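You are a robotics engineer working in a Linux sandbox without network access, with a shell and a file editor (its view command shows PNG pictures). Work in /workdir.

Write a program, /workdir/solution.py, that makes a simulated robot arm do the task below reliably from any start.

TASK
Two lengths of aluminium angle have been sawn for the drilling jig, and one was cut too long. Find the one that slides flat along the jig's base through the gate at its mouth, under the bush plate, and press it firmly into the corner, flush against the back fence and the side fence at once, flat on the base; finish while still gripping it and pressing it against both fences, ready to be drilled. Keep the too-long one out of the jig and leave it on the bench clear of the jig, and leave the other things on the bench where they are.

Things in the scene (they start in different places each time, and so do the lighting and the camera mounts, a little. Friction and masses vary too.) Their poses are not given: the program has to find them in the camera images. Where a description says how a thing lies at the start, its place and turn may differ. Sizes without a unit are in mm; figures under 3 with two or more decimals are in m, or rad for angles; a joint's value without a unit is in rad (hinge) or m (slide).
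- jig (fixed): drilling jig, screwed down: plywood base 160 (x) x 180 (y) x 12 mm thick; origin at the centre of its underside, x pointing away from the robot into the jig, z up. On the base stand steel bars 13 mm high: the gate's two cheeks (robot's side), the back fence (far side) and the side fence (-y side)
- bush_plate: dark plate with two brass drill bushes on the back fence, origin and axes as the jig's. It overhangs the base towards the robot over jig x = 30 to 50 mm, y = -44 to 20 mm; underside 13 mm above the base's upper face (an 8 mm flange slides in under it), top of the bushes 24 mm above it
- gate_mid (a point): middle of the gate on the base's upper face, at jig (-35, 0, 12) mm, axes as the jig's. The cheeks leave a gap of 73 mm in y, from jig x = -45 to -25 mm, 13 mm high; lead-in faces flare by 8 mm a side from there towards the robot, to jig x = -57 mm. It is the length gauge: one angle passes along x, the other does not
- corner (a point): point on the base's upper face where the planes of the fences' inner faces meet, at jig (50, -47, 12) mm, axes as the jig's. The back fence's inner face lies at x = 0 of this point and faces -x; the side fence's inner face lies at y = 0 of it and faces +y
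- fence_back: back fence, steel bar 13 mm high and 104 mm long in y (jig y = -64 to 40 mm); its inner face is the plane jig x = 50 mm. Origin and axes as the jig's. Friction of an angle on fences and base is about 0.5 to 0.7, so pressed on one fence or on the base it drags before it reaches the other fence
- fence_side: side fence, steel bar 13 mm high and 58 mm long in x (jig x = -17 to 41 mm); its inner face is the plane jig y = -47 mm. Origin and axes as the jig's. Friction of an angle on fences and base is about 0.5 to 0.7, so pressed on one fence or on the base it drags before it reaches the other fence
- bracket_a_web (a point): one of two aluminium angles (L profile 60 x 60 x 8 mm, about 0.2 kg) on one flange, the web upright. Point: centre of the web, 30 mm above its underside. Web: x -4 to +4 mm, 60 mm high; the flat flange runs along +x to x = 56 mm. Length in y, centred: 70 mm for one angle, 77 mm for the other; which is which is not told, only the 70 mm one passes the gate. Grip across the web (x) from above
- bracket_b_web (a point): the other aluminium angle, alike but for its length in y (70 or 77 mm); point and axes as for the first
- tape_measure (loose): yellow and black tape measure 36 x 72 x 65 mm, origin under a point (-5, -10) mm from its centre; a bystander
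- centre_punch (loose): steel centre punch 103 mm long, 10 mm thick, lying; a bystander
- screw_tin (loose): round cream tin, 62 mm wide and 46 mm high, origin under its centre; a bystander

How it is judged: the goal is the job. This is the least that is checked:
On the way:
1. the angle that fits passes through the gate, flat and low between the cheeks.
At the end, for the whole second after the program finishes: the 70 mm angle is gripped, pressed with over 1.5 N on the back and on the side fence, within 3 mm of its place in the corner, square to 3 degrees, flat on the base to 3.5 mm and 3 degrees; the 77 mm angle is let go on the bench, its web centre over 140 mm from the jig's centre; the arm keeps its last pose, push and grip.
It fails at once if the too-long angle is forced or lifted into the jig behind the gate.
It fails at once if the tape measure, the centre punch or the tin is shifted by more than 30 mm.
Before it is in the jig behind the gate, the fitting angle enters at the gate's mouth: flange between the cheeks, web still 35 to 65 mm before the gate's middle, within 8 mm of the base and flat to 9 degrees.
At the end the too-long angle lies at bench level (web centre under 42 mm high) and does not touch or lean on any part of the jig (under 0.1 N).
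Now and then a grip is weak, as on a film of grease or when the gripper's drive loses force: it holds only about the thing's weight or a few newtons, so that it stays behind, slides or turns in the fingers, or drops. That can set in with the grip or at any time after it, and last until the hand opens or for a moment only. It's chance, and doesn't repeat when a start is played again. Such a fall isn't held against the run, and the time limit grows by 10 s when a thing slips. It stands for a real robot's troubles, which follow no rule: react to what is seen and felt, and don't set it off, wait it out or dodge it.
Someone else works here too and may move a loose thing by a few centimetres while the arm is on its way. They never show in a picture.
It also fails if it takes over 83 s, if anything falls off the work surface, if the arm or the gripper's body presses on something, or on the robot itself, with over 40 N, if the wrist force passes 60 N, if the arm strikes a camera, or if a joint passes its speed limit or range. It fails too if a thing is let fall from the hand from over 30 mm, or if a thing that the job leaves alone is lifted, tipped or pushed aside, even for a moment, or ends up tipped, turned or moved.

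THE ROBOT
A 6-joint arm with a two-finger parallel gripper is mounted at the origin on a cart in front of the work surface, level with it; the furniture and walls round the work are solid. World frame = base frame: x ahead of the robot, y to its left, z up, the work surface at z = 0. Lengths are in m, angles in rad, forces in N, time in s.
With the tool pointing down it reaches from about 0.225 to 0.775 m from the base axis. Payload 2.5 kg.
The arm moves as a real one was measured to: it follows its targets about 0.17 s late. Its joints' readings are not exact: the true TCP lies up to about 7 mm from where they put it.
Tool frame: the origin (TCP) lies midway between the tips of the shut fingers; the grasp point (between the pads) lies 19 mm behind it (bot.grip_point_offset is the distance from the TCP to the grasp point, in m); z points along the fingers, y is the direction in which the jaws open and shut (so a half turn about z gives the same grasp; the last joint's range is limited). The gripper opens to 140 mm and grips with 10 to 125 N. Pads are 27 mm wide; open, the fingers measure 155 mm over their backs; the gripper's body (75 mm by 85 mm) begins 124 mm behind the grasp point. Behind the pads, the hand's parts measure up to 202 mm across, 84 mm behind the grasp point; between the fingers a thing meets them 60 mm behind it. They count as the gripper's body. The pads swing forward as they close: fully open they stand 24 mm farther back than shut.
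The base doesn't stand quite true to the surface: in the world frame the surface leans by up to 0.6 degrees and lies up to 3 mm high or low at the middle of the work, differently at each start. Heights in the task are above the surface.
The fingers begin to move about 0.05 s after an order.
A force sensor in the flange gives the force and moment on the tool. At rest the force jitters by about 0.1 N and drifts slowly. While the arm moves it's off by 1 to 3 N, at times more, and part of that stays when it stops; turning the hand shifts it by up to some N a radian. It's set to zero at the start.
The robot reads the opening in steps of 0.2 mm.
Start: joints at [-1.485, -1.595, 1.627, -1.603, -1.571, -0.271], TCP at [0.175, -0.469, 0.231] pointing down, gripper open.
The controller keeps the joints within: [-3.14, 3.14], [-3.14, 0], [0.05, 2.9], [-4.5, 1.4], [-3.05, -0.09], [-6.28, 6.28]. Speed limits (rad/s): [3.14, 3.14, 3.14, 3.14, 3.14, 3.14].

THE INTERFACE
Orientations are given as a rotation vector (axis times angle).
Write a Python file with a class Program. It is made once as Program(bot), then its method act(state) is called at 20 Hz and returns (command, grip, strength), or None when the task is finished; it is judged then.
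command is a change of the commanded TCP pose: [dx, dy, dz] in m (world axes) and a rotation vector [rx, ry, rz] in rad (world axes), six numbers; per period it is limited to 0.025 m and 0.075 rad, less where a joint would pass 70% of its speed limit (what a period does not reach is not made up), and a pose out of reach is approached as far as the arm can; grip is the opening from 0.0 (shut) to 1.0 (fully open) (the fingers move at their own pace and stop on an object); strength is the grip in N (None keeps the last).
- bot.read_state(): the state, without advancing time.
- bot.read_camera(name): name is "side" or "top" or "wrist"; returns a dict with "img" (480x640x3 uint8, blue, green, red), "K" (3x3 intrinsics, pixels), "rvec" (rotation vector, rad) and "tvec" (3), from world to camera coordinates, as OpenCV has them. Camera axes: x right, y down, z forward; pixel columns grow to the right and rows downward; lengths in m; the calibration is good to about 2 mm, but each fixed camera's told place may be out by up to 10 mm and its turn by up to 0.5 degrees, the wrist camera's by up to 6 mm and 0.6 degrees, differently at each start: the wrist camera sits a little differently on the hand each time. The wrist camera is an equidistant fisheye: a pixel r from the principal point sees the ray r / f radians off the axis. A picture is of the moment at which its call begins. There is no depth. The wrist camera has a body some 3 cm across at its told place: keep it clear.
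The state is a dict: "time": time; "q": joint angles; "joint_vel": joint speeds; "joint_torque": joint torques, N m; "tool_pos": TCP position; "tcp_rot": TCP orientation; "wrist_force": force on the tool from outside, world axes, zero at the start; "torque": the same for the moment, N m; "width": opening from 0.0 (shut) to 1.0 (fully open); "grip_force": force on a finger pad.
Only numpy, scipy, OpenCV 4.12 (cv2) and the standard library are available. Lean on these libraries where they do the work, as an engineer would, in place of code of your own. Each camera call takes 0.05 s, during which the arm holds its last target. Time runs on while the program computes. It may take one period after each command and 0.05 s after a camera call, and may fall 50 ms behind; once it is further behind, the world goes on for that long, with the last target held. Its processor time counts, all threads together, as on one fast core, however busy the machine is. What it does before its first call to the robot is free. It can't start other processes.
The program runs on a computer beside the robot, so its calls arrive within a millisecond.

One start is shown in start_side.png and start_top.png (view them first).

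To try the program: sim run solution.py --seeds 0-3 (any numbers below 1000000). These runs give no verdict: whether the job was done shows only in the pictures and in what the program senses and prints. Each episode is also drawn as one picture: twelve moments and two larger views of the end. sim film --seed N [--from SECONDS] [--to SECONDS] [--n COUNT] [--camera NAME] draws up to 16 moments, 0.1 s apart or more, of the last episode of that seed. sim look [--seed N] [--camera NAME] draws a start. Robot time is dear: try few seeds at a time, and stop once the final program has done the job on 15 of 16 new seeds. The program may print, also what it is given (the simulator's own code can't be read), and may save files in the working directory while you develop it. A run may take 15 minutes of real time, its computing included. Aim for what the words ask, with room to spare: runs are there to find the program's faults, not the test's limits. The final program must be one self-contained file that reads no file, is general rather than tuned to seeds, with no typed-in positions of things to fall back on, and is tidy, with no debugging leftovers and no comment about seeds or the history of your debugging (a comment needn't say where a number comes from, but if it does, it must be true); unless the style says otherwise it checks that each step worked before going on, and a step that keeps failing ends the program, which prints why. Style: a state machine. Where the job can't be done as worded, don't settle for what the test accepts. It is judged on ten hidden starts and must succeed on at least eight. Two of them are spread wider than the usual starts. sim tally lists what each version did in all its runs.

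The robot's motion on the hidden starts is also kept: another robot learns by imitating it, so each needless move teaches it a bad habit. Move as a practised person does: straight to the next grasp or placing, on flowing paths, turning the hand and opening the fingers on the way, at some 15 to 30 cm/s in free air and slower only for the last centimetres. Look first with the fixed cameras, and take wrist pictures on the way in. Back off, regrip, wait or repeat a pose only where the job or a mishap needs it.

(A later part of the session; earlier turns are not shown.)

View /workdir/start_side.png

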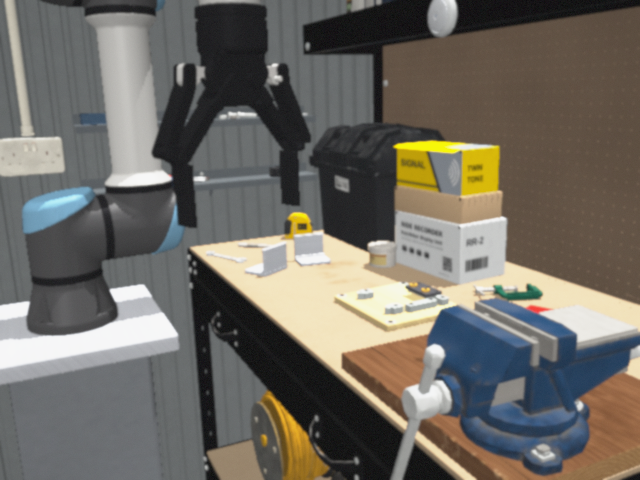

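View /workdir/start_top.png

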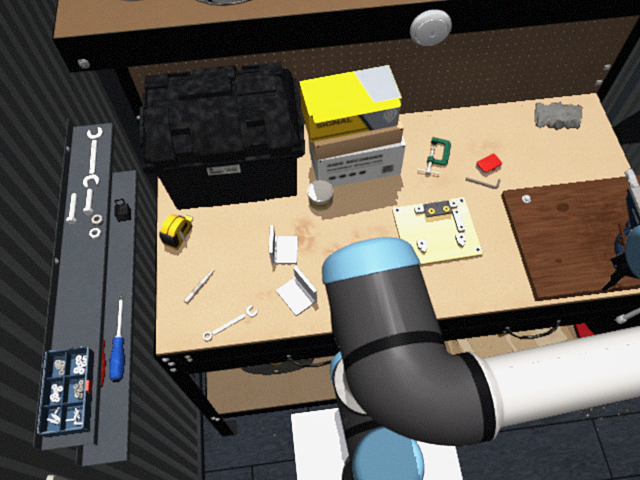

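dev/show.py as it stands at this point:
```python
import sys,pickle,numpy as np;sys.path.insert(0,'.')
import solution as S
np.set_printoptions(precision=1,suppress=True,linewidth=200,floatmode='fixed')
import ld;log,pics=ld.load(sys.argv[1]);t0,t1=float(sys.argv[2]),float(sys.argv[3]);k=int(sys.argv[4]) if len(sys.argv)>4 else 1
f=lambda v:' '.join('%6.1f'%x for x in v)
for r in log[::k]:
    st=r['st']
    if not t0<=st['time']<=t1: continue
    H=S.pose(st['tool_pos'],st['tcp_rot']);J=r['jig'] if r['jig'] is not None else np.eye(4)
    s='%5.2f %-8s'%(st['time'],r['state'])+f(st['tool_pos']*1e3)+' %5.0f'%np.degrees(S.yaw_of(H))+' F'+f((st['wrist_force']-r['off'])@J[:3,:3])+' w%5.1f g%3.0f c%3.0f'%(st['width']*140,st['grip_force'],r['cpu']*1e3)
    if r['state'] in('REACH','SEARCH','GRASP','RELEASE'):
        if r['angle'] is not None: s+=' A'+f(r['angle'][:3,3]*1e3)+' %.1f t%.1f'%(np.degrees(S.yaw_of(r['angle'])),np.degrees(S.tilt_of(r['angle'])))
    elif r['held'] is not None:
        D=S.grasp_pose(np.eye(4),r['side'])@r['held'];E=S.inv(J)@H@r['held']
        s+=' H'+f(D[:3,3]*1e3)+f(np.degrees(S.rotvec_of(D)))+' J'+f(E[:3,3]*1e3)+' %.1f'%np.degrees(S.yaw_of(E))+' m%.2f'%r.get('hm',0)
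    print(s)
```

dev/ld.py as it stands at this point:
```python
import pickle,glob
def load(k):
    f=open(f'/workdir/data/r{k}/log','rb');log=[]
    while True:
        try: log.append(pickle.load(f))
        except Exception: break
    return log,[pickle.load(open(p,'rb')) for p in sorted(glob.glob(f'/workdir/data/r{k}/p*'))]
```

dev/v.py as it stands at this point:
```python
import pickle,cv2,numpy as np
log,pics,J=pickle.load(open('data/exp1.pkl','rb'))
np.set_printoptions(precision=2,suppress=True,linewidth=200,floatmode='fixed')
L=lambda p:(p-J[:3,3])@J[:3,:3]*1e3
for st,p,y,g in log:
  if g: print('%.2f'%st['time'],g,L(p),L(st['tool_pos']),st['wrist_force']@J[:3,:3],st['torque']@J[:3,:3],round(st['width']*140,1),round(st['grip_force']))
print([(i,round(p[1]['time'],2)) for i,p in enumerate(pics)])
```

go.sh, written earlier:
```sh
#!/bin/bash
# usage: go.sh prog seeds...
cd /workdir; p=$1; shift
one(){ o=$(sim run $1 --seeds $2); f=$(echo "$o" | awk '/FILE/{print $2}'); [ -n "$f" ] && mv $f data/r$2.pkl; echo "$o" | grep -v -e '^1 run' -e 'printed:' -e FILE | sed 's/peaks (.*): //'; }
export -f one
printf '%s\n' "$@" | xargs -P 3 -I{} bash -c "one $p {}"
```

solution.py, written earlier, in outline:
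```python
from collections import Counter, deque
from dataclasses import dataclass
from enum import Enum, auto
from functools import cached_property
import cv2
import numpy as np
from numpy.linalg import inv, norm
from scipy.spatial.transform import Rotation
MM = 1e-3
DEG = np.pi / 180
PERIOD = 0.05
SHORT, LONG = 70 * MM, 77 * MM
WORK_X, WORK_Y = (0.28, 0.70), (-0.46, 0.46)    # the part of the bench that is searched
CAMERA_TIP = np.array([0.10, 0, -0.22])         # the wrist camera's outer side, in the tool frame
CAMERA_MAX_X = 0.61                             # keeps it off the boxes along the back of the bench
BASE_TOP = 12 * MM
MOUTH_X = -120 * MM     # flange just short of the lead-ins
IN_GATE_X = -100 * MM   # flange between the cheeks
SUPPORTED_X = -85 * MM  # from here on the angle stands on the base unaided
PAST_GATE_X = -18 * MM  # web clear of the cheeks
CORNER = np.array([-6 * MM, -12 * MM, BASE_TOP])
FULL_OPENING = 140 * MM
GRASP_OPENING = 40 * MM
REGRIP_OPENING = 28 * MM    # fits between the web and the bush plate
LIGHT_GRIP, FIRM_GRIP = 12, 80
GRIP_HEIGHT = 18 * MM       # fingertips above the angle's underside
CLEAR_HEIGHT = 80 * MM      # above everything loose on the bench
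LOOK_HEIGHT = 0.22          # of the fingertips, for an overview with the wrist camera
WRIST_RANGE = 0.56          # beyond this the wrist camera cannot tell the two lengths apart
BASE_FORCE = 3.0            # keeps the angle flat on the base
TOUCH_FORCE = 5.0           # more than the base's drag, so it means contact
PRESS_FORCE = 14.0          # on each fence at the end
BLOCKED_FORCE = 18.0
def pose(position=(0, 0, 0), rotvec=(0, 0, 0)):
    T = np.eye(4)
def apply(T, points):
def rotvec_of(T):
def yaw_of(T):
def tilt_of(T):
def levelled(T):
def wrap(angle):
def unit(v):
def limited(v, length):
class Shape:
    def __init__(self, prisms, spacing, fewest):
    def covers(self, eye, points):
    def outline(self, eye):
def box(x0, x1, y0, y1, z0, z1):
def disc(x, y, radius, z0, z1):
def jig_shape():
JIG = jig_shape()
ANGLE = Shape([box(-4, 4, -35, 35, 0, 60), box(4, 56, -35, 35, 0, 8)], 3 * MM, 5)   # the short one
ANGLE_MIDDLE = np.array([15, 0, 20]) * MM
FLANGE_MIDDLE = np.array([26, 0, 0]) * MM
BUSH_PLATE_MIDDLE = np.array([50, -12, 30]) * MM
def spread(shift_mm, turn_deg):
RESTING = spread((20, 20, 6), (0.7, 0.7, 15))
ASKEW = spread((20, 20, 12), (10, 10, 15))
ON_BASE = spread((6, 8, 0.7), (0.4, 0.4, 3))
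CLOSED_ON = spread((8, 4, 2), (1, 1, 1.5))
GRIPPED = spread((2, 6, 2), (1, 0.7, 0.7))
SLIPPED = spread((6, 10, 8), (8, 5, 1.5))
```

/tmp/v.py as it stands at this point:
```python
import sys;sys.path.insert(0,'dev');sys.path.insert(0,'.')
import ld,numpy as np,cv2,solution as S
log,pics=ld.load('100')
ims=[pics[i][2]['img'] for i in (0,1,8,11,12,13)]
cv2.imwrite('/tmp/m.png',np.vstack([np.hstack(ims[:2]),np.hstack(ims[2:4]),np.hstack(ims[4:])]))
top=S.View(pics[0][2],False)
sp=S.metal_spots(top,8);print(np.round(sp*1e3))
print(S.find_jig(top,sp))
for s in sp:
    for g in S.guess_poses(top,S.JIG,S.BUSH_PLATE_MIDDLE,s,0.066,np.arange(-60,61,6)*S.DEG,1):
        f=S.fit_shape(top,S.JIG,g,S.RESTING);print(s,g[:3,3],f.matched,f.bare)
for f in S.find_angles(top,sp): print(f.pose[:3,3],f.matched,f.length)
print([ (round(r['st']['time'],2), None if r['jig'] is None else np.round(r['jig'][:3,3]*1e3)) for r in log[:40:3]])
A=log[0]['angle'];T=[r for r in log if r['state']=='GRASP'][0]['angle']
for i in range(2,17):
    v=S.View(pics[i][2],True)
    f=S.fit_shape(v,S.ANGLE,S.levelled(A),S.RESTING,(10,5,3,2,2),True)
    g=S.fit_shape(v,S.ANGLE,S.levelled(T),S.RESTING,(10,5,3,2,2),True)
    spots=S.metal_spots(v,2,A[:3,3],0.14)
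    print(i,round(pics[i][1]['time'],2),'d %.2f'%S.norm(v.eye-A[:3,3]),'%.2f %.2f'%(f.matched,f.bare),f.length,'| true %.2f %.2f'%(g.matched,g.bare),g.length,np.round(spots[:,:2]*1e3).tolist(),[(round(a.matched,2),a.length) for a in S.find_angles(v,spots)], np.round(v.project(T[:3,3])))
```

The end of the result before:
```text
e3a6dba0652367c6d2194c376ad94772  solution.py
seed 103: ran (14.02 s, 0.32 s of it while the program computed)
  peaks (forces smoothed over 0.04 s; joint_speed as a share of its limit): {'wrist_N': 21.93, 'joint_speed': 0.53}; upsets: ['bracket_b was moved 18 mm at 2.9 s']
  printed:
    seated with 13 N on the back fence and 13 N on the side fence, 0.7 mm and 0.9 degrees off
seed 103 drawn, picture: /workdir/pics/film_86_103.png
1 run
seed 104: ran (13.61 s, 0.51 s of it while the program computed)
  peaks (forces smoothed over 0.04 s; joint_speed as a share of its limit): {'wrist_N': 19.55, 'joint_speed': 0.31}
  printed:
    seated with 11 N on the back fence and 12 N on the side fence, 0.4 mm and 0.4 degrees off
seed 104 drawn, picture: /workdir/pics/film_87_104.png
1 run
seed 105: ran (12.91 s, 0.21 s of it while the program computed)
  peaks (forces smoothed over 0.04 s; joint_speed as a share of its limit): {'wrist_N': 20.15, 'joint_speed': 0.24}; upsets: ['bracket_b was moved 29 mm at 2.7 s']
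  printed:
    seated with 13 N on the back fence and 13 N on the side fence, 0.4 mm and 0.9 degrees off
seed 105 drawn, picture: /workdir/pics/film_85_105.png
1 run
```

```bash
cd /workdir && for s in 106 107 108; do sim run solution.py --seeds $s > /tmp/out$s.txt 2>&1 & done; wait; cat /tmp/out10[678].txt
```

View /workdir/pics/film_86_103.png

```text
seed 106: ran (13.62 s, 0.22 s of it while the program computed)
  peaks (forces smoothed over 0.04 s; joint_speed as a share of its limit): {'wrist_N': 18.94, 'joint_speed': 0.5}
  printed:
    seated with 13 N on the back fence and 13 N on the side fence, 0.3 mm and 0.9 degrees off
seed 106 drawn, picture: /workdir/pics/film_89_106.png
1 run
seed 107: ran (13.02 s, 0.27 s of it while the program computed)
  peaks (forces smoothed over 0.04 s; joint_speed as a share of its limit): {'wrist_N': 20.4, 'joint_speed': 0.49}
  printed:
    seated with 13 N on the back fence and 12 N on the side fence, 0.1 mm and 0.8 degrees off
seed 107 drawn, picture: /workdir/pics/film_88_107.png
1 run
seed 108: ran (13.56 s, 0.26 s of it while the program computed)
  peaks (forces smoothed over 0.04 s; joint_speed as a share of its limit): {'wrist_N': 19.57, 'joint_speed': 0.3}; upsets: ['bracket_b was moved 27 mm at 2.5 s']
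  printed:
    seated with 12 N on the back fence and 13 N on the side fence, 0.3 mm and 1.1 degrees off
seed 108 drawn, picture: /workdir/pics/film_90_108.png
1 run
```

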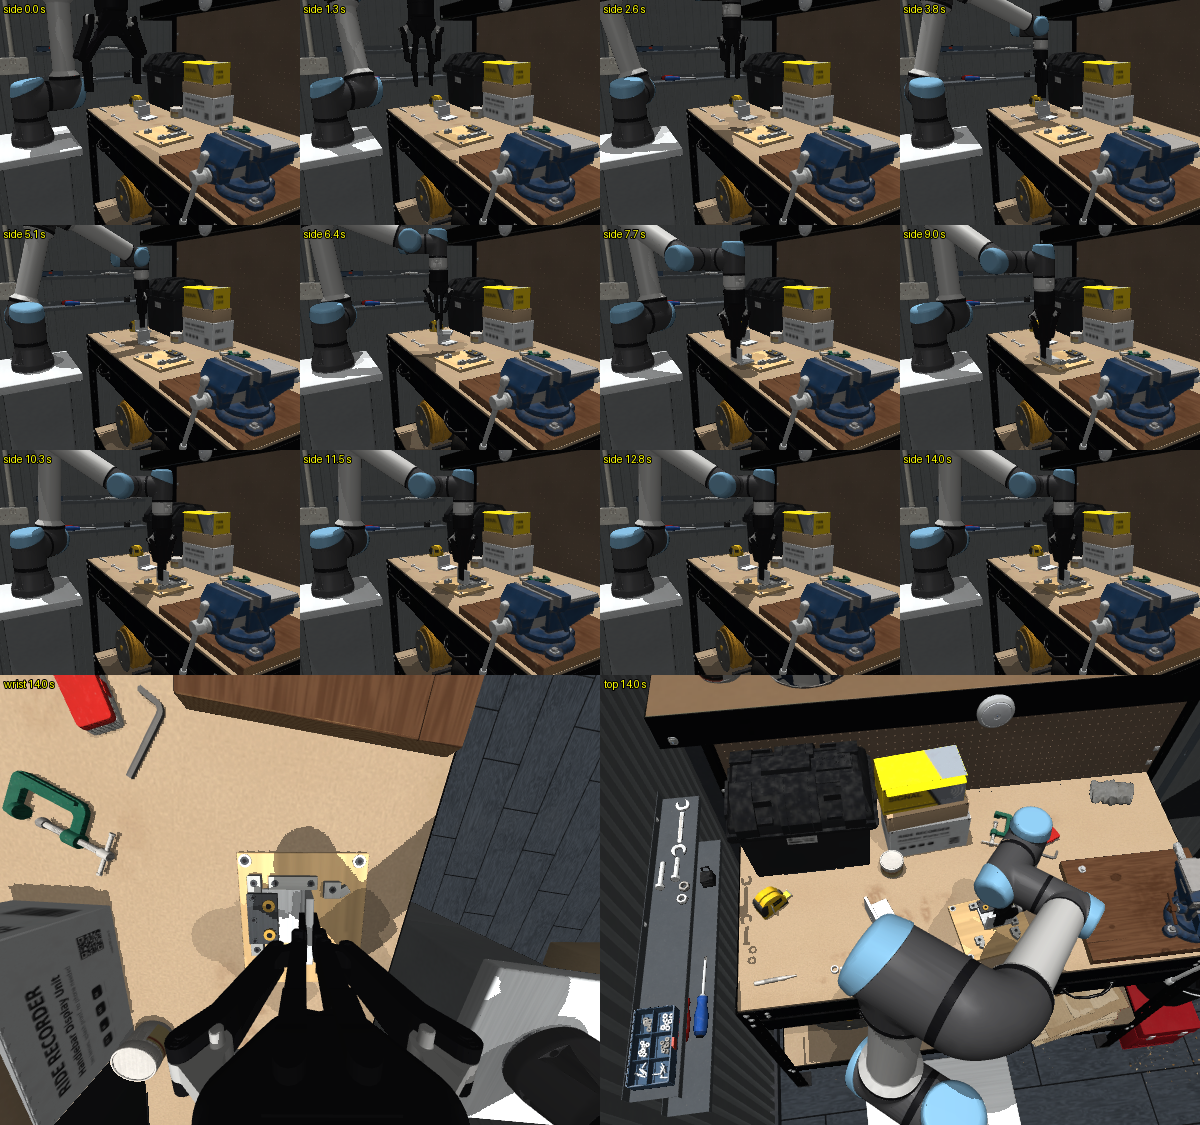

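```bash
cd /workdir && for s in 109 110 111; do sim run solution.py --seeds $s > /tmp/out$s.txt 2>&1 & done; wait; cat /tmp/out109.txt /tmp/out11[01].txt; for s in 112 113 114; do sim run solution.py --seeds $s > /tmp/out$s.txt 2>&1 & done; wait; cat /tmp/out11[234].txt
```

```text
seed 109: ran (15.28 s, 0.28 s of it while the program computed)
  peaks (forces smoothed over 0.04 s; joint_speed as a share of its limit): {'wrist_N': 20.17, 'joint_speed': 0.39}
  printed:
    9.8 s, SLIDE: the angle slips
    seated with 12 N on the back fence and 13 N on the side fence, 0.4 mm and 1.8 degrees off
seed 109 drawn, picture: /workdir/pics/film_93_109.png
1 run
seed 110: ran (17.1 s, 0.15 s of it while the program computed)
  peaks (forces smoothed over 0.04 s; joint_speed as a share of its limit): {'wrist_N': 28.53, 'joint_speed': 0.49}
  printed:
    5.7 s, CARRY: the angle slips
    seated with 13 N on the back fence and 13 N on the side fence, 0.5 mm and 0.4 degrees off
seed 110 drawn, picture: /workdir/pics/film_92_110.png
1 run
seed 111: ran (14.23 s, 0.13 s of it while the program computed)
  peaks (forces smoothed over 0.04 s; joint_speed as a share of its limit): {'wrist_N': 20.1, 'joint_speed': 0.5}
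  printed:
    seated with 13 N on the back fence and 12 N on the side fence, 0.4 mm and 0.1 degrees off
seed 111 drawn, picture: /workdir/pics/film_91_111.png
1 run
seed 112: ran (14.9 s, 0.2 s of it while the program computed)
  peaks (forces smoothed over 0.04 s; joint_speed as a share of its limit): {'wrist_N': 19.83, 'joint_speed': 0.51}
  printed:
    seated with 12 N on the back fence and 13 N on the side fence, 0.5 mm and 0.4 degrees off
seed 112 drawn, picture: /workdir/pics/film_94_112.png
1 run
seed 113: ran (12.67 s, 0.22 s of it while the program computed)
  peaks (forces smoothed over 0.04 s; joint_speed as a share of its limit): {'wrist_N': 20.79, 'joint_speed': 0.3}
  printed:
    seated with 12 N on the back fence and 12 N on the side fence, 0.4 mm and 0.5 degrees off
seed 113 drawn, picture: /workdir/pics/film_95_113.png
1 run
seed 114: ran (13.67 s, 0.22 s of it while the program computed)
  peaks (forces smoothed over 0.04 s; joint_speed as a share of its limit): {'wrist_N': 19.93, 'joint_speed': 0.51}
  printed:
    seated with 13 N on the back fence and 13 N on the side fence, 0.3 mm and 0.6 degrees off
seed 114 drawn, picture: /workdir/pics/film_96_114.png
1 run
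```

```bash
cd /workdir && sim film --seed 110 --from 4.6 --to 10 --n 16 --camera side; sim film --seed 109 --from 8.4 --to 15.2 --n 16 --camera wrist
```

```text
picture: /workdir/pics/part_3_110.png
picture: /workdir/pics/part_4_109.png
```

View /workdir/pics/part_3_110.png

View /workdir/pics/part_4_109.png

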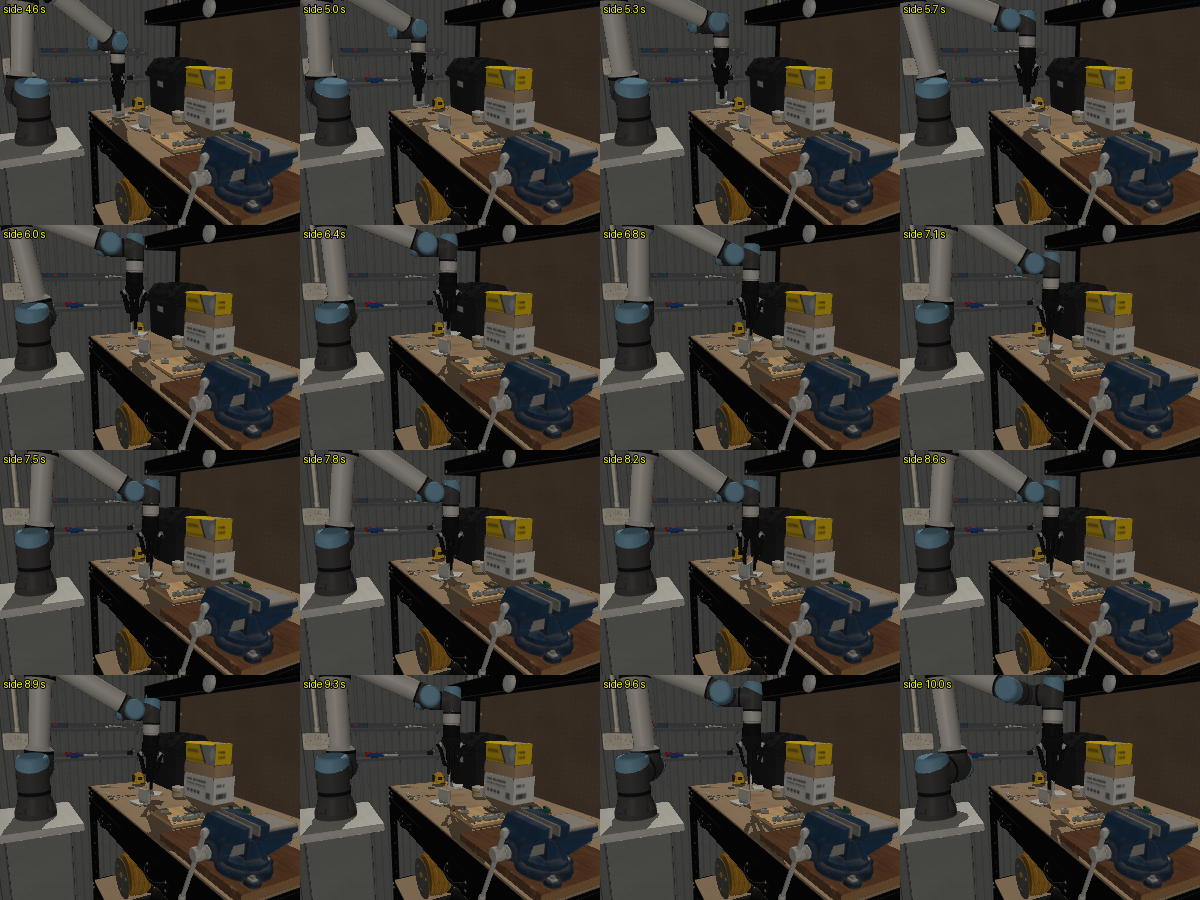

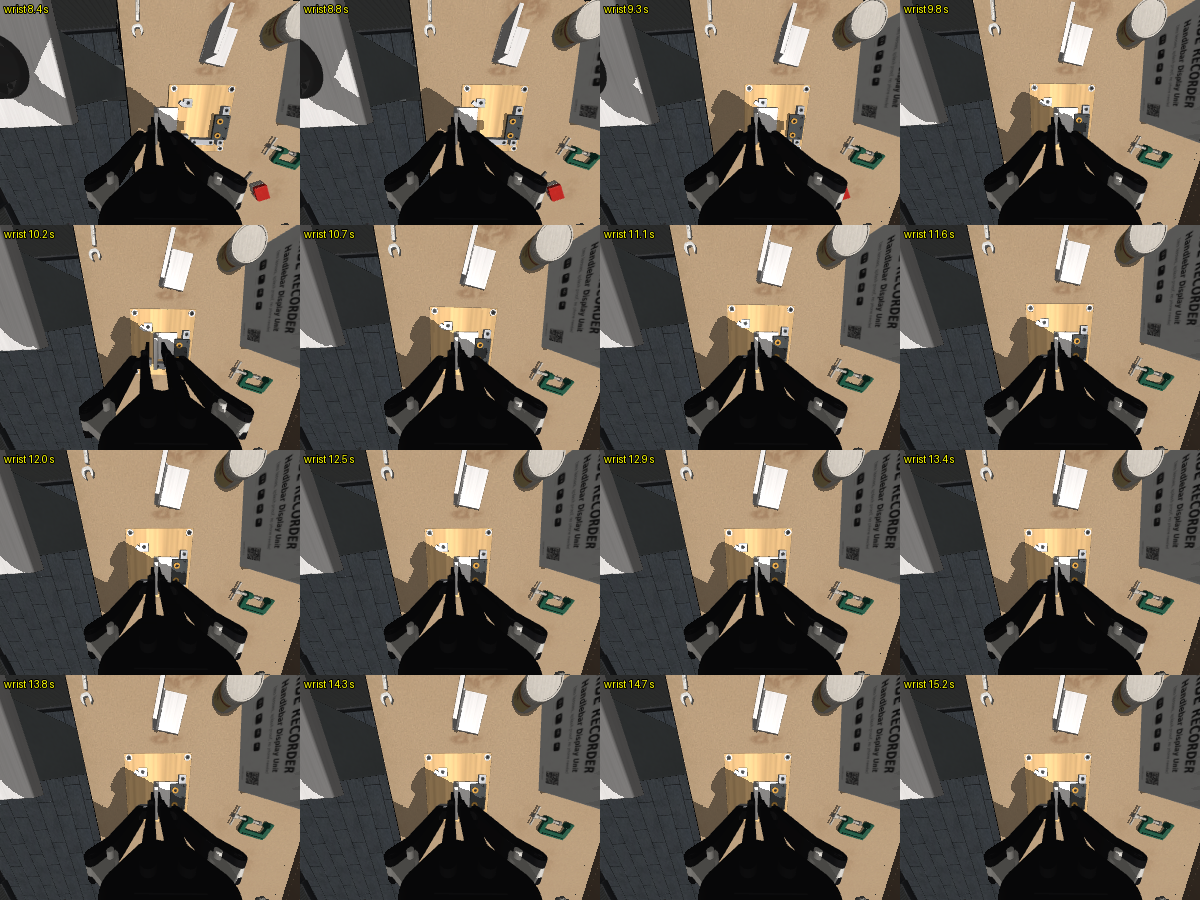

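```bash
cd /workdir && for s in 115 116 117; do sim run solution.py --seeds $s > /tmp/out$s.txt 2>&1 & done; wait; cat /tmp/out11[567].txt; for s in 118 109 110; do sim run solution.py --seeds $s > /tmp/outb$s.txt 2>&1 & done; wait; cat /tmp/outb118.txt /tmp/outb109.txt /tmp/outb110.txt; sim tally | tail -4
```

```text
seed 115: ran (13.87 s, 0.22 s of it while the program computed)
  peaks (forces smoothed over 0.04 s; joint_speed as a share of its limit): {'wrist_N': 22.29, 'joint_speed': 0.51}
  printed:
    seated with 13 N on the back fence and 13 N on the side fence, 0.2 mm and 0.9 degrees off
seed 115 drawn, picture: /workdir/pics/film_98_115.png
1 run
seed 116: ran (13.27 s, 0.22 s of it while the program computed)
  peaks (forces smoothed over 0.04 s; joint_speed as a share of its limit): {'wrist_N': 20.31, 'joint_speed': 0.32}
  printed:
    seated with 12 N on the back fence and 12 N on the side fence, 0.2 mm and 0.2 degrees off
seed 116 drawn, picture: /workdir/pics/film_99_116.png
1 run
seed 117: ran (14.38 s, 0.23 s of it while the program computed)
  peaks (forces smoothed over 0.04 s; joint_speed as a share of its limit): {'wrist_N': 21.31, 'joint_speed': 0.48}; upsets: ['bracket_b was moved 29 mm at 2.3 s']
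  printed:
    seated with 13 N on the back fence and 13 N on the side fence, 0.3 mm and 0.7 degrees off
seed 117 drawn, picture: /workdir/pics/film_97_117.png
1 run
seed 118: ran (13.42 s, 0.22 s of it while the program computed)
  peaks (forces smoothed over 0.04 s; joint_speed as a share of its limit): {'wrist_N': 19.53, 'joint_speed': 0.5}; upsets: ['bracket_b was moved 15 mm at 2.3 s']
  printed:
    seated with 12 N on the back fence and 13 N on the side fence, 0.5 mm and 0.8 degrees off
seed 118 drawn, picture: /workdir/pics/film_101_118.png
1 run
seed 109: ran (16.14 s, 0.34 s of it while the program computed)
  peaks (forces smoothed over 0.04 s; joint_speed as a share of its limit): {'wrist_N': 20.47, 'joint_speed': 0.39}
  printed:
    9.8 s, SLIDE: the angle slips
    10.9 s, SLIDE: the angle slips
    seated with 13 N on the back fence and 14 N on the side fence, 0.4 mm and 1.8 degrees off
seed 109 drawn, picture: /workdir/pics/film_102_109.png
1 run
seed 110: ran (13.77 s, 0.17 s of it while the program computed)
  peaks (forces smoothed over 0.04 s; joint_speed as a share of its limit): {'wrist_N': 20.07, 'joint_speed': 0.5}
  printed:
    seated with 12 N on the back fence and 13 N on the side fence, 0.5 mm and 0.9 degrees off
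seed 110 drawn, picture: /workdir/pics/film_100_110.png
1 run
version 16, dev/f_back.py: 1 runs, on seeds 36; peak wrist force 36 N, highest fall 0 mm, largest shift of a thing to be left alone 0 mm
version 17, dev/f_tilt.py: 2 runs, on seeds 29,43; peak wrist force 20 N, highest fall 0 mm, largest shift of a thing to be left alone 0 mm
version 18, solution.py: 3 runs, on seeds 100-102; peak wrist force 22 N, highest fall 0 mm, largest shift of a thing to be left alone 0 mm
version 19, solution.py as it stands: 18 runs, on seeds 103-118; peak wrist force 28 N, highest fall 0 mm, largest shift of a thing to be left alone 0 mm
```

```bash
cd /workdir && dev/go.sh dev/wrap.py 109 && python3 dev/show.py 109 7.0 14 2
```

```text
seed 109: ran (15.26 s, 0.31 s of it while the program computed)
  {'wrist_N': 20.83, 'joint_speed': 0.39}
    seated with 13 N on the back fence and 13 N on the side fence, 0.3 mm and 0.6 degrees off
    REACH 0.0  GRASP 4.6  CARRY 4.8  SLIDE 7.9  PRESS 10.2  DONE 12.8  
    L [69.2 69.1 68.9 68.7 68.6 69.1 68.  68.2 68.7]
    hold [-12.9  13.5   6.7] [-13.1  13.7   6.6] g 80
seed 109 drawn, picture: /workdir/pics/film_103_109.png
 7.01 CARRY    381.7 -110.1  116.3    83 F   0.0    0.1    0.2 w  5.5 g 79 c  2 H   5.4   -1.3   -3.0  -0.6   -0.5   -0.6 J-118.8   38.1   81.2 -3.4 m0.48
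 7.16 CARRY    379.9 -131.8  108.5    85 F  -0.2   -0.3   -0.6 w  5.5 g 79 c  1 H   5.4   -1.4   -3.1  -0.5   -0.5   -0.6 J-119.3   16.7   74.7 -1.5 m0.49
 7.26 CARRY    379.4 -140.2   99.6    86 F  -0.3   -0.5    0.6 w  5.5 g 79 c  2 H   5.4   -1.4   -3.1  -0.5   -0.5   -0.6 J-119.3    8.3   65.8 -0.8 m0.49
 7.41 CARRY    378.8 -146.5   80.5    87 F   0.4    0.1   -1.1 w  5.5 g 79 c  1 H   5.5   -1.4   -2.9  -0.7   -0.5   -0.6 J-119.4    2.3   47.6 -0.2 m0.50
 7.51 CARRY    378.6 -148.0   69.5    87 F   0.4    0.5   -0.6 w  5.5 g 79 c  1 H   5.5   -1.4   -2.9  -0.7   -0.5   -0.6 J-119.6    0.8   36.6 -0.1 m0.50
 7.66 CARRY    378.3 -148.7   56.6    87 F  -0.2   -0.2   -0.1 w  5.5 g 79 c  1 H   5.4   -1.4   -3.0  -0.6   -0.5   -0.6 J-120.1    0.3   24.2 -0.0 m0.51
 7.76 CARRY    378.3 -148.8   51.6    87 F   0.1   -0.4    0.2 w  5.5 g 79 c  1 H   5.4   -1.4   -3.0  -0.6   -0.5   -0.6 J-120.1    0.2   19.2 0.0 m0.51
 7.91 SLIDE    378.3 -148.9   47.7    87 F  -0.0   -0.0    0.0 w  5.5 g 79 c  1 H   5.4   -1.3   -3.0  -0.6   -0.5   -0.6 J-120.1    0.2   15.2 -0.0 m0.50
 8.01 SLIDE    378.5 -148.9   46.7    87 F  -0.4   -0.1    0.4 w  5.5 g 79 c  1 H   5.4   -1.3   -3.0  -0.6   -0.5   -0.6 J-119.9    0.2   14.3 0.0 m0.50
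 8.16 SLIDE    380.5 -149.2   45.7    87 F  -0.2   -0.2    0.0 w  5.5 g 79 c  1 H   5.4   -1.3   -3.0  -0.6   -0.5   -0.6 J-117.9   -0.0   12.8 -0.0 m0.50
 8.26 SLIDE    382.2 -149.3   45.1    87 F  -0.7   -0.2    0.3 w  5.5 g 79 c  1 H   5.4   -1.3   -3.0  -0.6   -0.5   -0.6 J-116.1   -0.0   12.2 -0.0 m0.50
 8.41 SLIDE    385.5 -149.7   44.4    87 F  -2.9    1.3    9.5 w  5.5 g 80 c  2 H   5.5   -1.5   -3.0  -0.8   -0.6   -0.7 J-112.8   -0.5   11.5 -0.1 m0.50
 8.51 SLIDE    387.7 -150.0   44.3    87 F  -3.5    0.7   11.2 w  5.5 g 80 c  1 H   5.5   -1.5   -3.0  -0.8   -0.6   -0.7 J-110.5   -0.6   11.4 -0.1 m0.50
 8.66 SLIDE    393.2 -150.1   44.7    87 F  -1.7   -0.2    4.6 w  5.5 g 80 c  1 H   5.7   -1.5   -3.0  -0.8   -0.7   -0.8 J-104.9   -0.5   11.8 -0.1 m0.51
 8.76 SLIDE    397.7 -150.3   44.8    87 F  -1.5    0.3    3.1 w  5.5 g 79 c  1 H   5.7   -1.5   -3.0  -0.8   -0.7   -0.8 J-100.3   -0.3   11.9 -0.1 m0.51
 8.91 SLIDE    409.1 -150.9   45.1    87 F  -0.2   -0.4    1.8 w  5.5 g 79 c  1 H   5.6   -1.5   -2.9  -0.7   -0.6   -0.7 J -89.4   -0.2   11.6 0.0 m0.50
 9.01 SLIDE    417.2 -151.4   45.1    87 F  -1.1    0.3    1.8 w  5.5 g 79 c  1 H   5.6   -1.5   -2.9  -0.7   -0.6   -0.7 J -81.2   -0.1   11.6 0.0 m0.50
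 9.16 SLIDE    430.9 -152.3   45.3    87 F  -0.2   -0.1    1.6 w  5.5 g 79 c  1 H   5.5   -1.7   -2.8  -0.5   -0.5   -0.7 J -67.8   -0.5   12.2 0.1 m0.53
 9.26 SLIDE    439.5 -152.8   45.4    87 F  -1.4   -0.1    2.6 w  5.5 g 79 c  1 H   5.5   -1.7   -2.8  -0.5   -0.5   -0.7 J -59.2   -0.4   12.2 0.1 m0.53
 9.41 SLIDE    453.4 -153.6   45.5    87 F  -0.6   -0.3    2.1 w  5.5 g 79 c  1 H   5.5   -1.8   -3.0  -0.6   -0.7   -0.6 J -45.2   -0.6   11.8 0.2 m0.50
 9.51 SLIDE    461.9 -154.1   45.5    87 F  -0.9    0.2    2.6 w  5.5 g 79 c  1 H   5.5   -1.8   -3.0  -0.6   -0.7   -0.6 J -36.7   -0.5   11.8 0.2 m0.50
 9.66 SLIDE    473.8 -154.7   45.6    87 F  -0.7    0.4    3.5 w  5.5 g 79 c  1 H   5.6   -1.6   -3.1  -0.7   -0.7   -0.7 J -24.7   -0.5   11.6 0.1 m0.56
 9.76 SLIDE    479.1 -155.2   45.7    87 F  -1.0    1.1    4.4 w  5.5 g 79 c  1 H   5.6   -1.6   -3.1  -0.7   -0.7   -0.7 J -19.4   -0.6   11.6 0.1 m0.56
 9.91 SLIDE    484.4 -158.9   45.8    87 F  -0.8    0.4    3.8 w  5.5 g 79 c  1 H   5.6   -1.6   -3.0  -0.7   -0.8   -0.6 J -13.8   -3.9   11.8 0.1 m0.45
10.01 SLIDE    486.3 -161.5   45.8    87 F  -0.8    1.2    5.0 w  5.5 g 80 c  1 H   5.6   -1.6   -3.0  -0.7   -0.8   -0.6 J -11.7   -6.3   11.7 0.1 m0.45
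10.16 SLIDE    488.1 -164.1   45.8    87 F  -0.9    1.2    4.8 w  5.5 g 80 c  1 H   5.6   -1.6   -3.2  -0.7   -0.7   -0.6 J -10.0   -8.7   12.9 0.2 m0.61
10.26 PRESS    488.8 -165.0   45.9    87 F  -1.2    1.3    4.4 w  5.5 g 80 c  1 H   5.6   -1.6   -3.2  -0.7   -0.7   -0.6 J  -9.2   -9.6   13.0 0.2 m0.61
10.41 PRESS    489.4 -165.9   45.9    87 F  -0.3    1.3    3.8 w  5.5 g 80 c  1 H   5.6   -1.6   -3.3  -0.7   -0.6   -0.6 J  -8.7  -10.5   12.9 0.2 m0.62
10.51 PRESS    489.5 -166.3   45.9    87 F  -0.1    1.4    3.8 w  5.5 g 80 c  1 H   5.6   -1.6   -3.3  -0.7   -0.6   -0.6 J  -8.5  -10.9   12.9 0.2 m0.62
10.66 PRESS    489.6 -167.0   45.9    87 F  -0.6    1.3    3.5 w  5.5 g 80 c  1 H   5.6   -1.6   -3.3  -0.8   -0.6   -0.6 J  -8.3  -11.5   12.9 0.1 m0.61
10.76 PRESS    489.6 -167.4   46.0    86 F  -0.6    1.5    3.2 w  5.5 g 80 c  1 H   5.6   -1.6   -3.3  -0.8   -0.6   -0.6 J  -8.3  -11.9   12.9 0.1 m0.61
10.91 PRESS    489.7 -167.7   46.0    86 F  -2.1    5.1    6.7 w  5.5 g 80 c  1 H   5.6   -1.6   -3.3  -0.8   -0.7   -0.6 J  -8.1  -12.0   12.9 0.1 m0.60
11.01 PRESS    489.7 -167.8   46.0    86 F  -2.9    7.5    8.0 w  5.5 g 80 c  1 H   5.6   -1.6   -3.3  -0.8   -0.7   -0.6 J  -8.1  -12.1   12.9 0.1 m0.60
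11.16 PRESS    490.0 -167.8   46.0    86 F  -4.4    8.3    9.2 w  5.5 g 80 c  1 H   5.7   -1.4   -3.3  -0.8   -0.6   -0.6 J  -7.8  -11.9   12.9 0.0 m0.59
11.26 PRESS    490.3 -167.8   46.1    86 F  -4.0    8.0    7.9 w  5.5 g 80 c  1 H   5.7   -1.4   -3.3  -0.8   -0.6   -0.6 J  -7.5  -11.9   12.9 0.0 m0.59
11.41 PRESS    491.0 -167.8   46.2    86 F  -2.7    6.0    5.3 w  5.5 g 80 c  1 H   5.7   -1.3   -3.1  -0.8   -0.7   -0.7 J  -6.9  -11.8   13.0 0.0 m0.58
11.51 PRESS    491.4 -167.8   46.2    86 F  -2.3    5.1    4.2 w  5.5 g 80 c  1 H   5.7   -1.3   -3.1  -0.8   -0.7   -0.7 J  -6.4  -11.8   13.1 0.0 m0.58
11.66 PRESS    491.8 -167.8   46.2    86 F  -7.7    5.3    7.7 w  5.5 g 80 c  1 H   5.6   -1.3   -3.1  -0.8   -0.6   -0.7 J  -6.2  -11.8   13.3 -0.1 m0.57
11.76 PRESS    492.0 -167.8   46.3    86 F -11.6    6.5   11.6 w  5.5 g 80 c  1 H   5.6   -1.3   -3.1  -0.8   -0.6   -0.7 J  -6.1  -11.8   13.3 -0.1 m0.57
11.91 PRESS    492.1 -167.8   46.3    86 F -15.5    7.6   13.8 w  5.5 g 81 c  2 H   5.5   -1.5   -3.1  -0.8   -0.7   -0.6 J  -6.3  -11.9   13.3 0.1 m0.57
12.01 PRESS    492.1 -167.9   46.4    86 F -15.2    8.7   13.0 w  5.5 g 81 c  1 H   5.5   -1.5   -3.1  -0.8   -0.7   -0.6 J  -6.2  -12.0   13.3 0.1 m0.57
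12.16 PRESS    492.1 -168.1   46.5    86 F -14.0    9.8   10.3 w  5.5 g 80 c  1 H   5.4   -1.4   -3.1  -0.8   -0.6   -0.7 J  -6.3  -12.0   13.5 -0.0 m0.57
12.26 PRESS    492.1 -168.2   46.6    86 F -12.9   10.5    8.9 w  5.5 g 80 c  1 H   5.4   -1.4   -3.1  -0.8   -0.6   -0.7 J  -6.4  -12.1   13.6 0.0 m0.57
12.41 PRESS    492.1 -168.3   46.7    86 F -11.8   11.5    7.3 w  5.5 g 80 c  1 H   5.4   -1.2   -3.0  -0.7   -0.6   -0.7 J  -6.3  -12.0   13.7 0.0 m0.57
12.51 PRESS    492.1 -168.4   46.8    86 F -11.6   12.2    7.0 w  5.5 g 80 c  1 H   5.4   -1.2   -3.0  -0.7   -0.6   -0.7 J  -6.3  -12.0   13.7 0.0 m0.57
12.66 PRESS    492.2 -168.4   46.9    87 F -12.5   13.0    7.1 w  5.5 g 80 c  1 H   5.4   -1.1   -2.9  -0.7   -0.6   -0.6 J  -6.2  -11.9   13.9 0.1 m0.57
12.76 PRESS    492.2 -168.5   46.9    86 F -12.7   13.2    7.4 w  5.5 g 80 c  1 H   5.4   -1.1   -2.9  -0.7   -0.6   -0.6 J  -6.2  -12.0   13.9 0.1 m0.57
```

```bash
cd /workdir && cat > /tmp/v.py <<'E'
import sys;sys.path.insert(0,'dev');sys.path.insert(0,'.')
import ld,numpy as np,cv2,solution as S
from solution import *
np.set_printoptions(precision=1,suppress=True,linewidth=200)
log,pics=ld.load('109')
ims=[]
for a,r in zip(log,log[1:]):
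    if r['pic']>a['pic'] and 9.2<r['st']['time']<10.7:
        n,st,c=pics[r['pic']-1];v=View(c,True);H=pose(r['st']['tool_pos'],r['st']['tcp_rot'])
        g=H@r['ga'];cov=(JIG,a['jig'])
        def rep(name,f):
            d=inv(g)@f.pose;print('  ',name,'%.2f %.2f'%(f.matched,f.bare),d[:3,3]*1e3,np.degrees(rotvec_of(d)))
        print(round(r['st']['time'],2),'prev',a['hm'])
        f0=fit_shape(v,ANGLE,g,GRIPPED,(8,4,2),False,cov);rep('grip',f0)
        tip=g@pose((0,0,GRIP_HEIGHT),(0,7*DEG,0))@pose((0,0,-56*MM))
        for k,q in enumerate([H@a['held'],tip]+[g@pose((0,0,-z*MM)) for z in (10,22,34)]): rep(k,fit_shape(v,ANGLE,q,SLIPPED,(10,6,3,2),False,cov))
        im=cv2.resize(c['img'],None,fx=4,fy=4,interpolation=cv2.INTER_CUBIC)
        p,_=ANGLE.outline(apply(inv(f0.pose),v.eye));uv=v.project(apply(f0.pose,p))
        for u in uv: cv2.circle(im,tuple(np.int32(u*4+1.5)),1,(0,0,255),-1)
        cx,cy=np.int32(uv.mean(0)*4);ims.append(im[cy-220:cy+220,cx-200:cx+200])
cv2.imwrite('/tmp/m.png',np.vstack([np.hstack(ims[:3]),np.hstack(ims[3:6])]))
E
python3 /tmp/v.py
```

View /tmp/m.png

```text
9.31 prev 0.5286278951310065
   grip 0.50 0.00 [-0.3 -0.6 -0.8] [-0.1  0.   0.1]
   0 0.51 0.00 [-0.2 -0.8 -1.4] [-0.9 -0.   0.1]
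   1 0.28 0.00 [  0.4  -7.1 -34.6] [ 0.   5.3 -0.5]
   2 0.51 0.00 [-0.1 -1.  -2.3] [-0.4 -0.2  0.3]
   3 0.60 0.00 [ 0.5 -1.4 -5.3] [ 1.7 -1.8  0.8]
   4 0.60 0.00 [ 0.8 -1.6 -6.6] [ 2.7 -1.9  0.9]
9.56 prev 0.49644624737018733
   grip 0.56 0.00 [-0.3 -0.4 -0.9] [-0.3  0.1  0. ]
   0 0.56 0.00 [-0.2 -0.6 -1.4] [-0.6  0.   0. ]
   1 0.29 0.00 [  0.5  -7.3 -35.4] [-1.2  5.2 -0.3]
   2 0.56 0.00 [-0.1 -0.8 -2.2] [-0.2 -0.1  0.2]
   3 0.56 0.00 [ 0.2 -1.1 -3.5] [ 0.5 -0.4  0.4]
   4 0.59 0.00 [ 1.2 -1.7 -7.8] [ 3.7 -2.1  1.2]
9.81 prev 0.5560741669880518
   grip 0.45 0.00 [-0.2 -0.4 -0.8] [-0.2 -0.1  0.1]
   0 0.44 0.00 [-0.1 -0.6 -0.6] [-1.3  0.2  0.2]
   1 0.37 0.00 [  0.5  -6.8 -34.1] [ 0.4  5.  -0.4]
   2 0.57 0.01 [ 0.2 -1.  -3.9] [ 1.1 -1.5  0.5]
   3 0.53 0.01 [ 0.4 -1.2 -6.9] [ 3.7 -1.6  0.7]
   4 0.34 0.00 [  0.7  -6.  -31.1] [1.3 0.1 0.3]
10.06 prev 0.4506035756651434
   grip 0.61 0.00 [-0.2 -0.4 -1. ] [-0.3  0.   0.1]
   0 0.62 0.00 [-0.1 -0.8 -2. ] [-0.3 -0.2  0.3]
   1 0.44 0.00 [  0.5  -6.9 -34.2] [ 0.3  5.4 -0.4]
   2 0.59 0.00 [ 0.1 -1.1 -4.2] [ 1.2 -0.2  0.5]
   3 0.45 0.00 [  0.2  -1.4 -10.4] [7.4 0.4 0.5]
   4 0.43 0.00 [  0.7  -6.4 -32.1] [0.6 0.6 0.3]
10.31 prev 0.6122552603285739
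   grip 0.62 0.00 [-0.2 -0.5 -1.2] [-0.3  0.1  0.1]
   0 0.63 0.00 [-0.1 -0.7 -2.4] [-0.  -0.   0.3]
   1 0.49 0.00 [  0.5  -7.1 -35.3] [-0.8  5.9 -0.3]
   2 0.63 0.00 [-0.  -1.  -4.5] [1.6 0.  0.4]
   3 0.43 0.00 [  0.3  -3.7 -18.6] [1.  0.8 0.3]
   4 0.47 0.00 [  0.7  -6.3 -32.1] [0.4 0.4 0.3]
10.56 prev 0.6245765232375107
   grip 0.61 0.00 [-0.2 -0.5 -1.2] [-0.3  0.1  0.1]
   0 0.62 0.00 [-0.  -0.9 -2.7] [ 0.2 -0.1  0.4]
   1 0.44 0.00 [  0.4  -6.2 -32.8] [ 2.9  5.2 -0.4]
   2 0.62 0.00 [ 0.1 -1.1 -5.2] [ 2.1 -0.   0.5]
   3 0.51 0.00 [  0.4  -3.4 -17.6] [2.2 0.8 0.4]
   4 0.42 0.00 [  0.7  -6.1 -31.3] [1.5 0.5 0.3]
```

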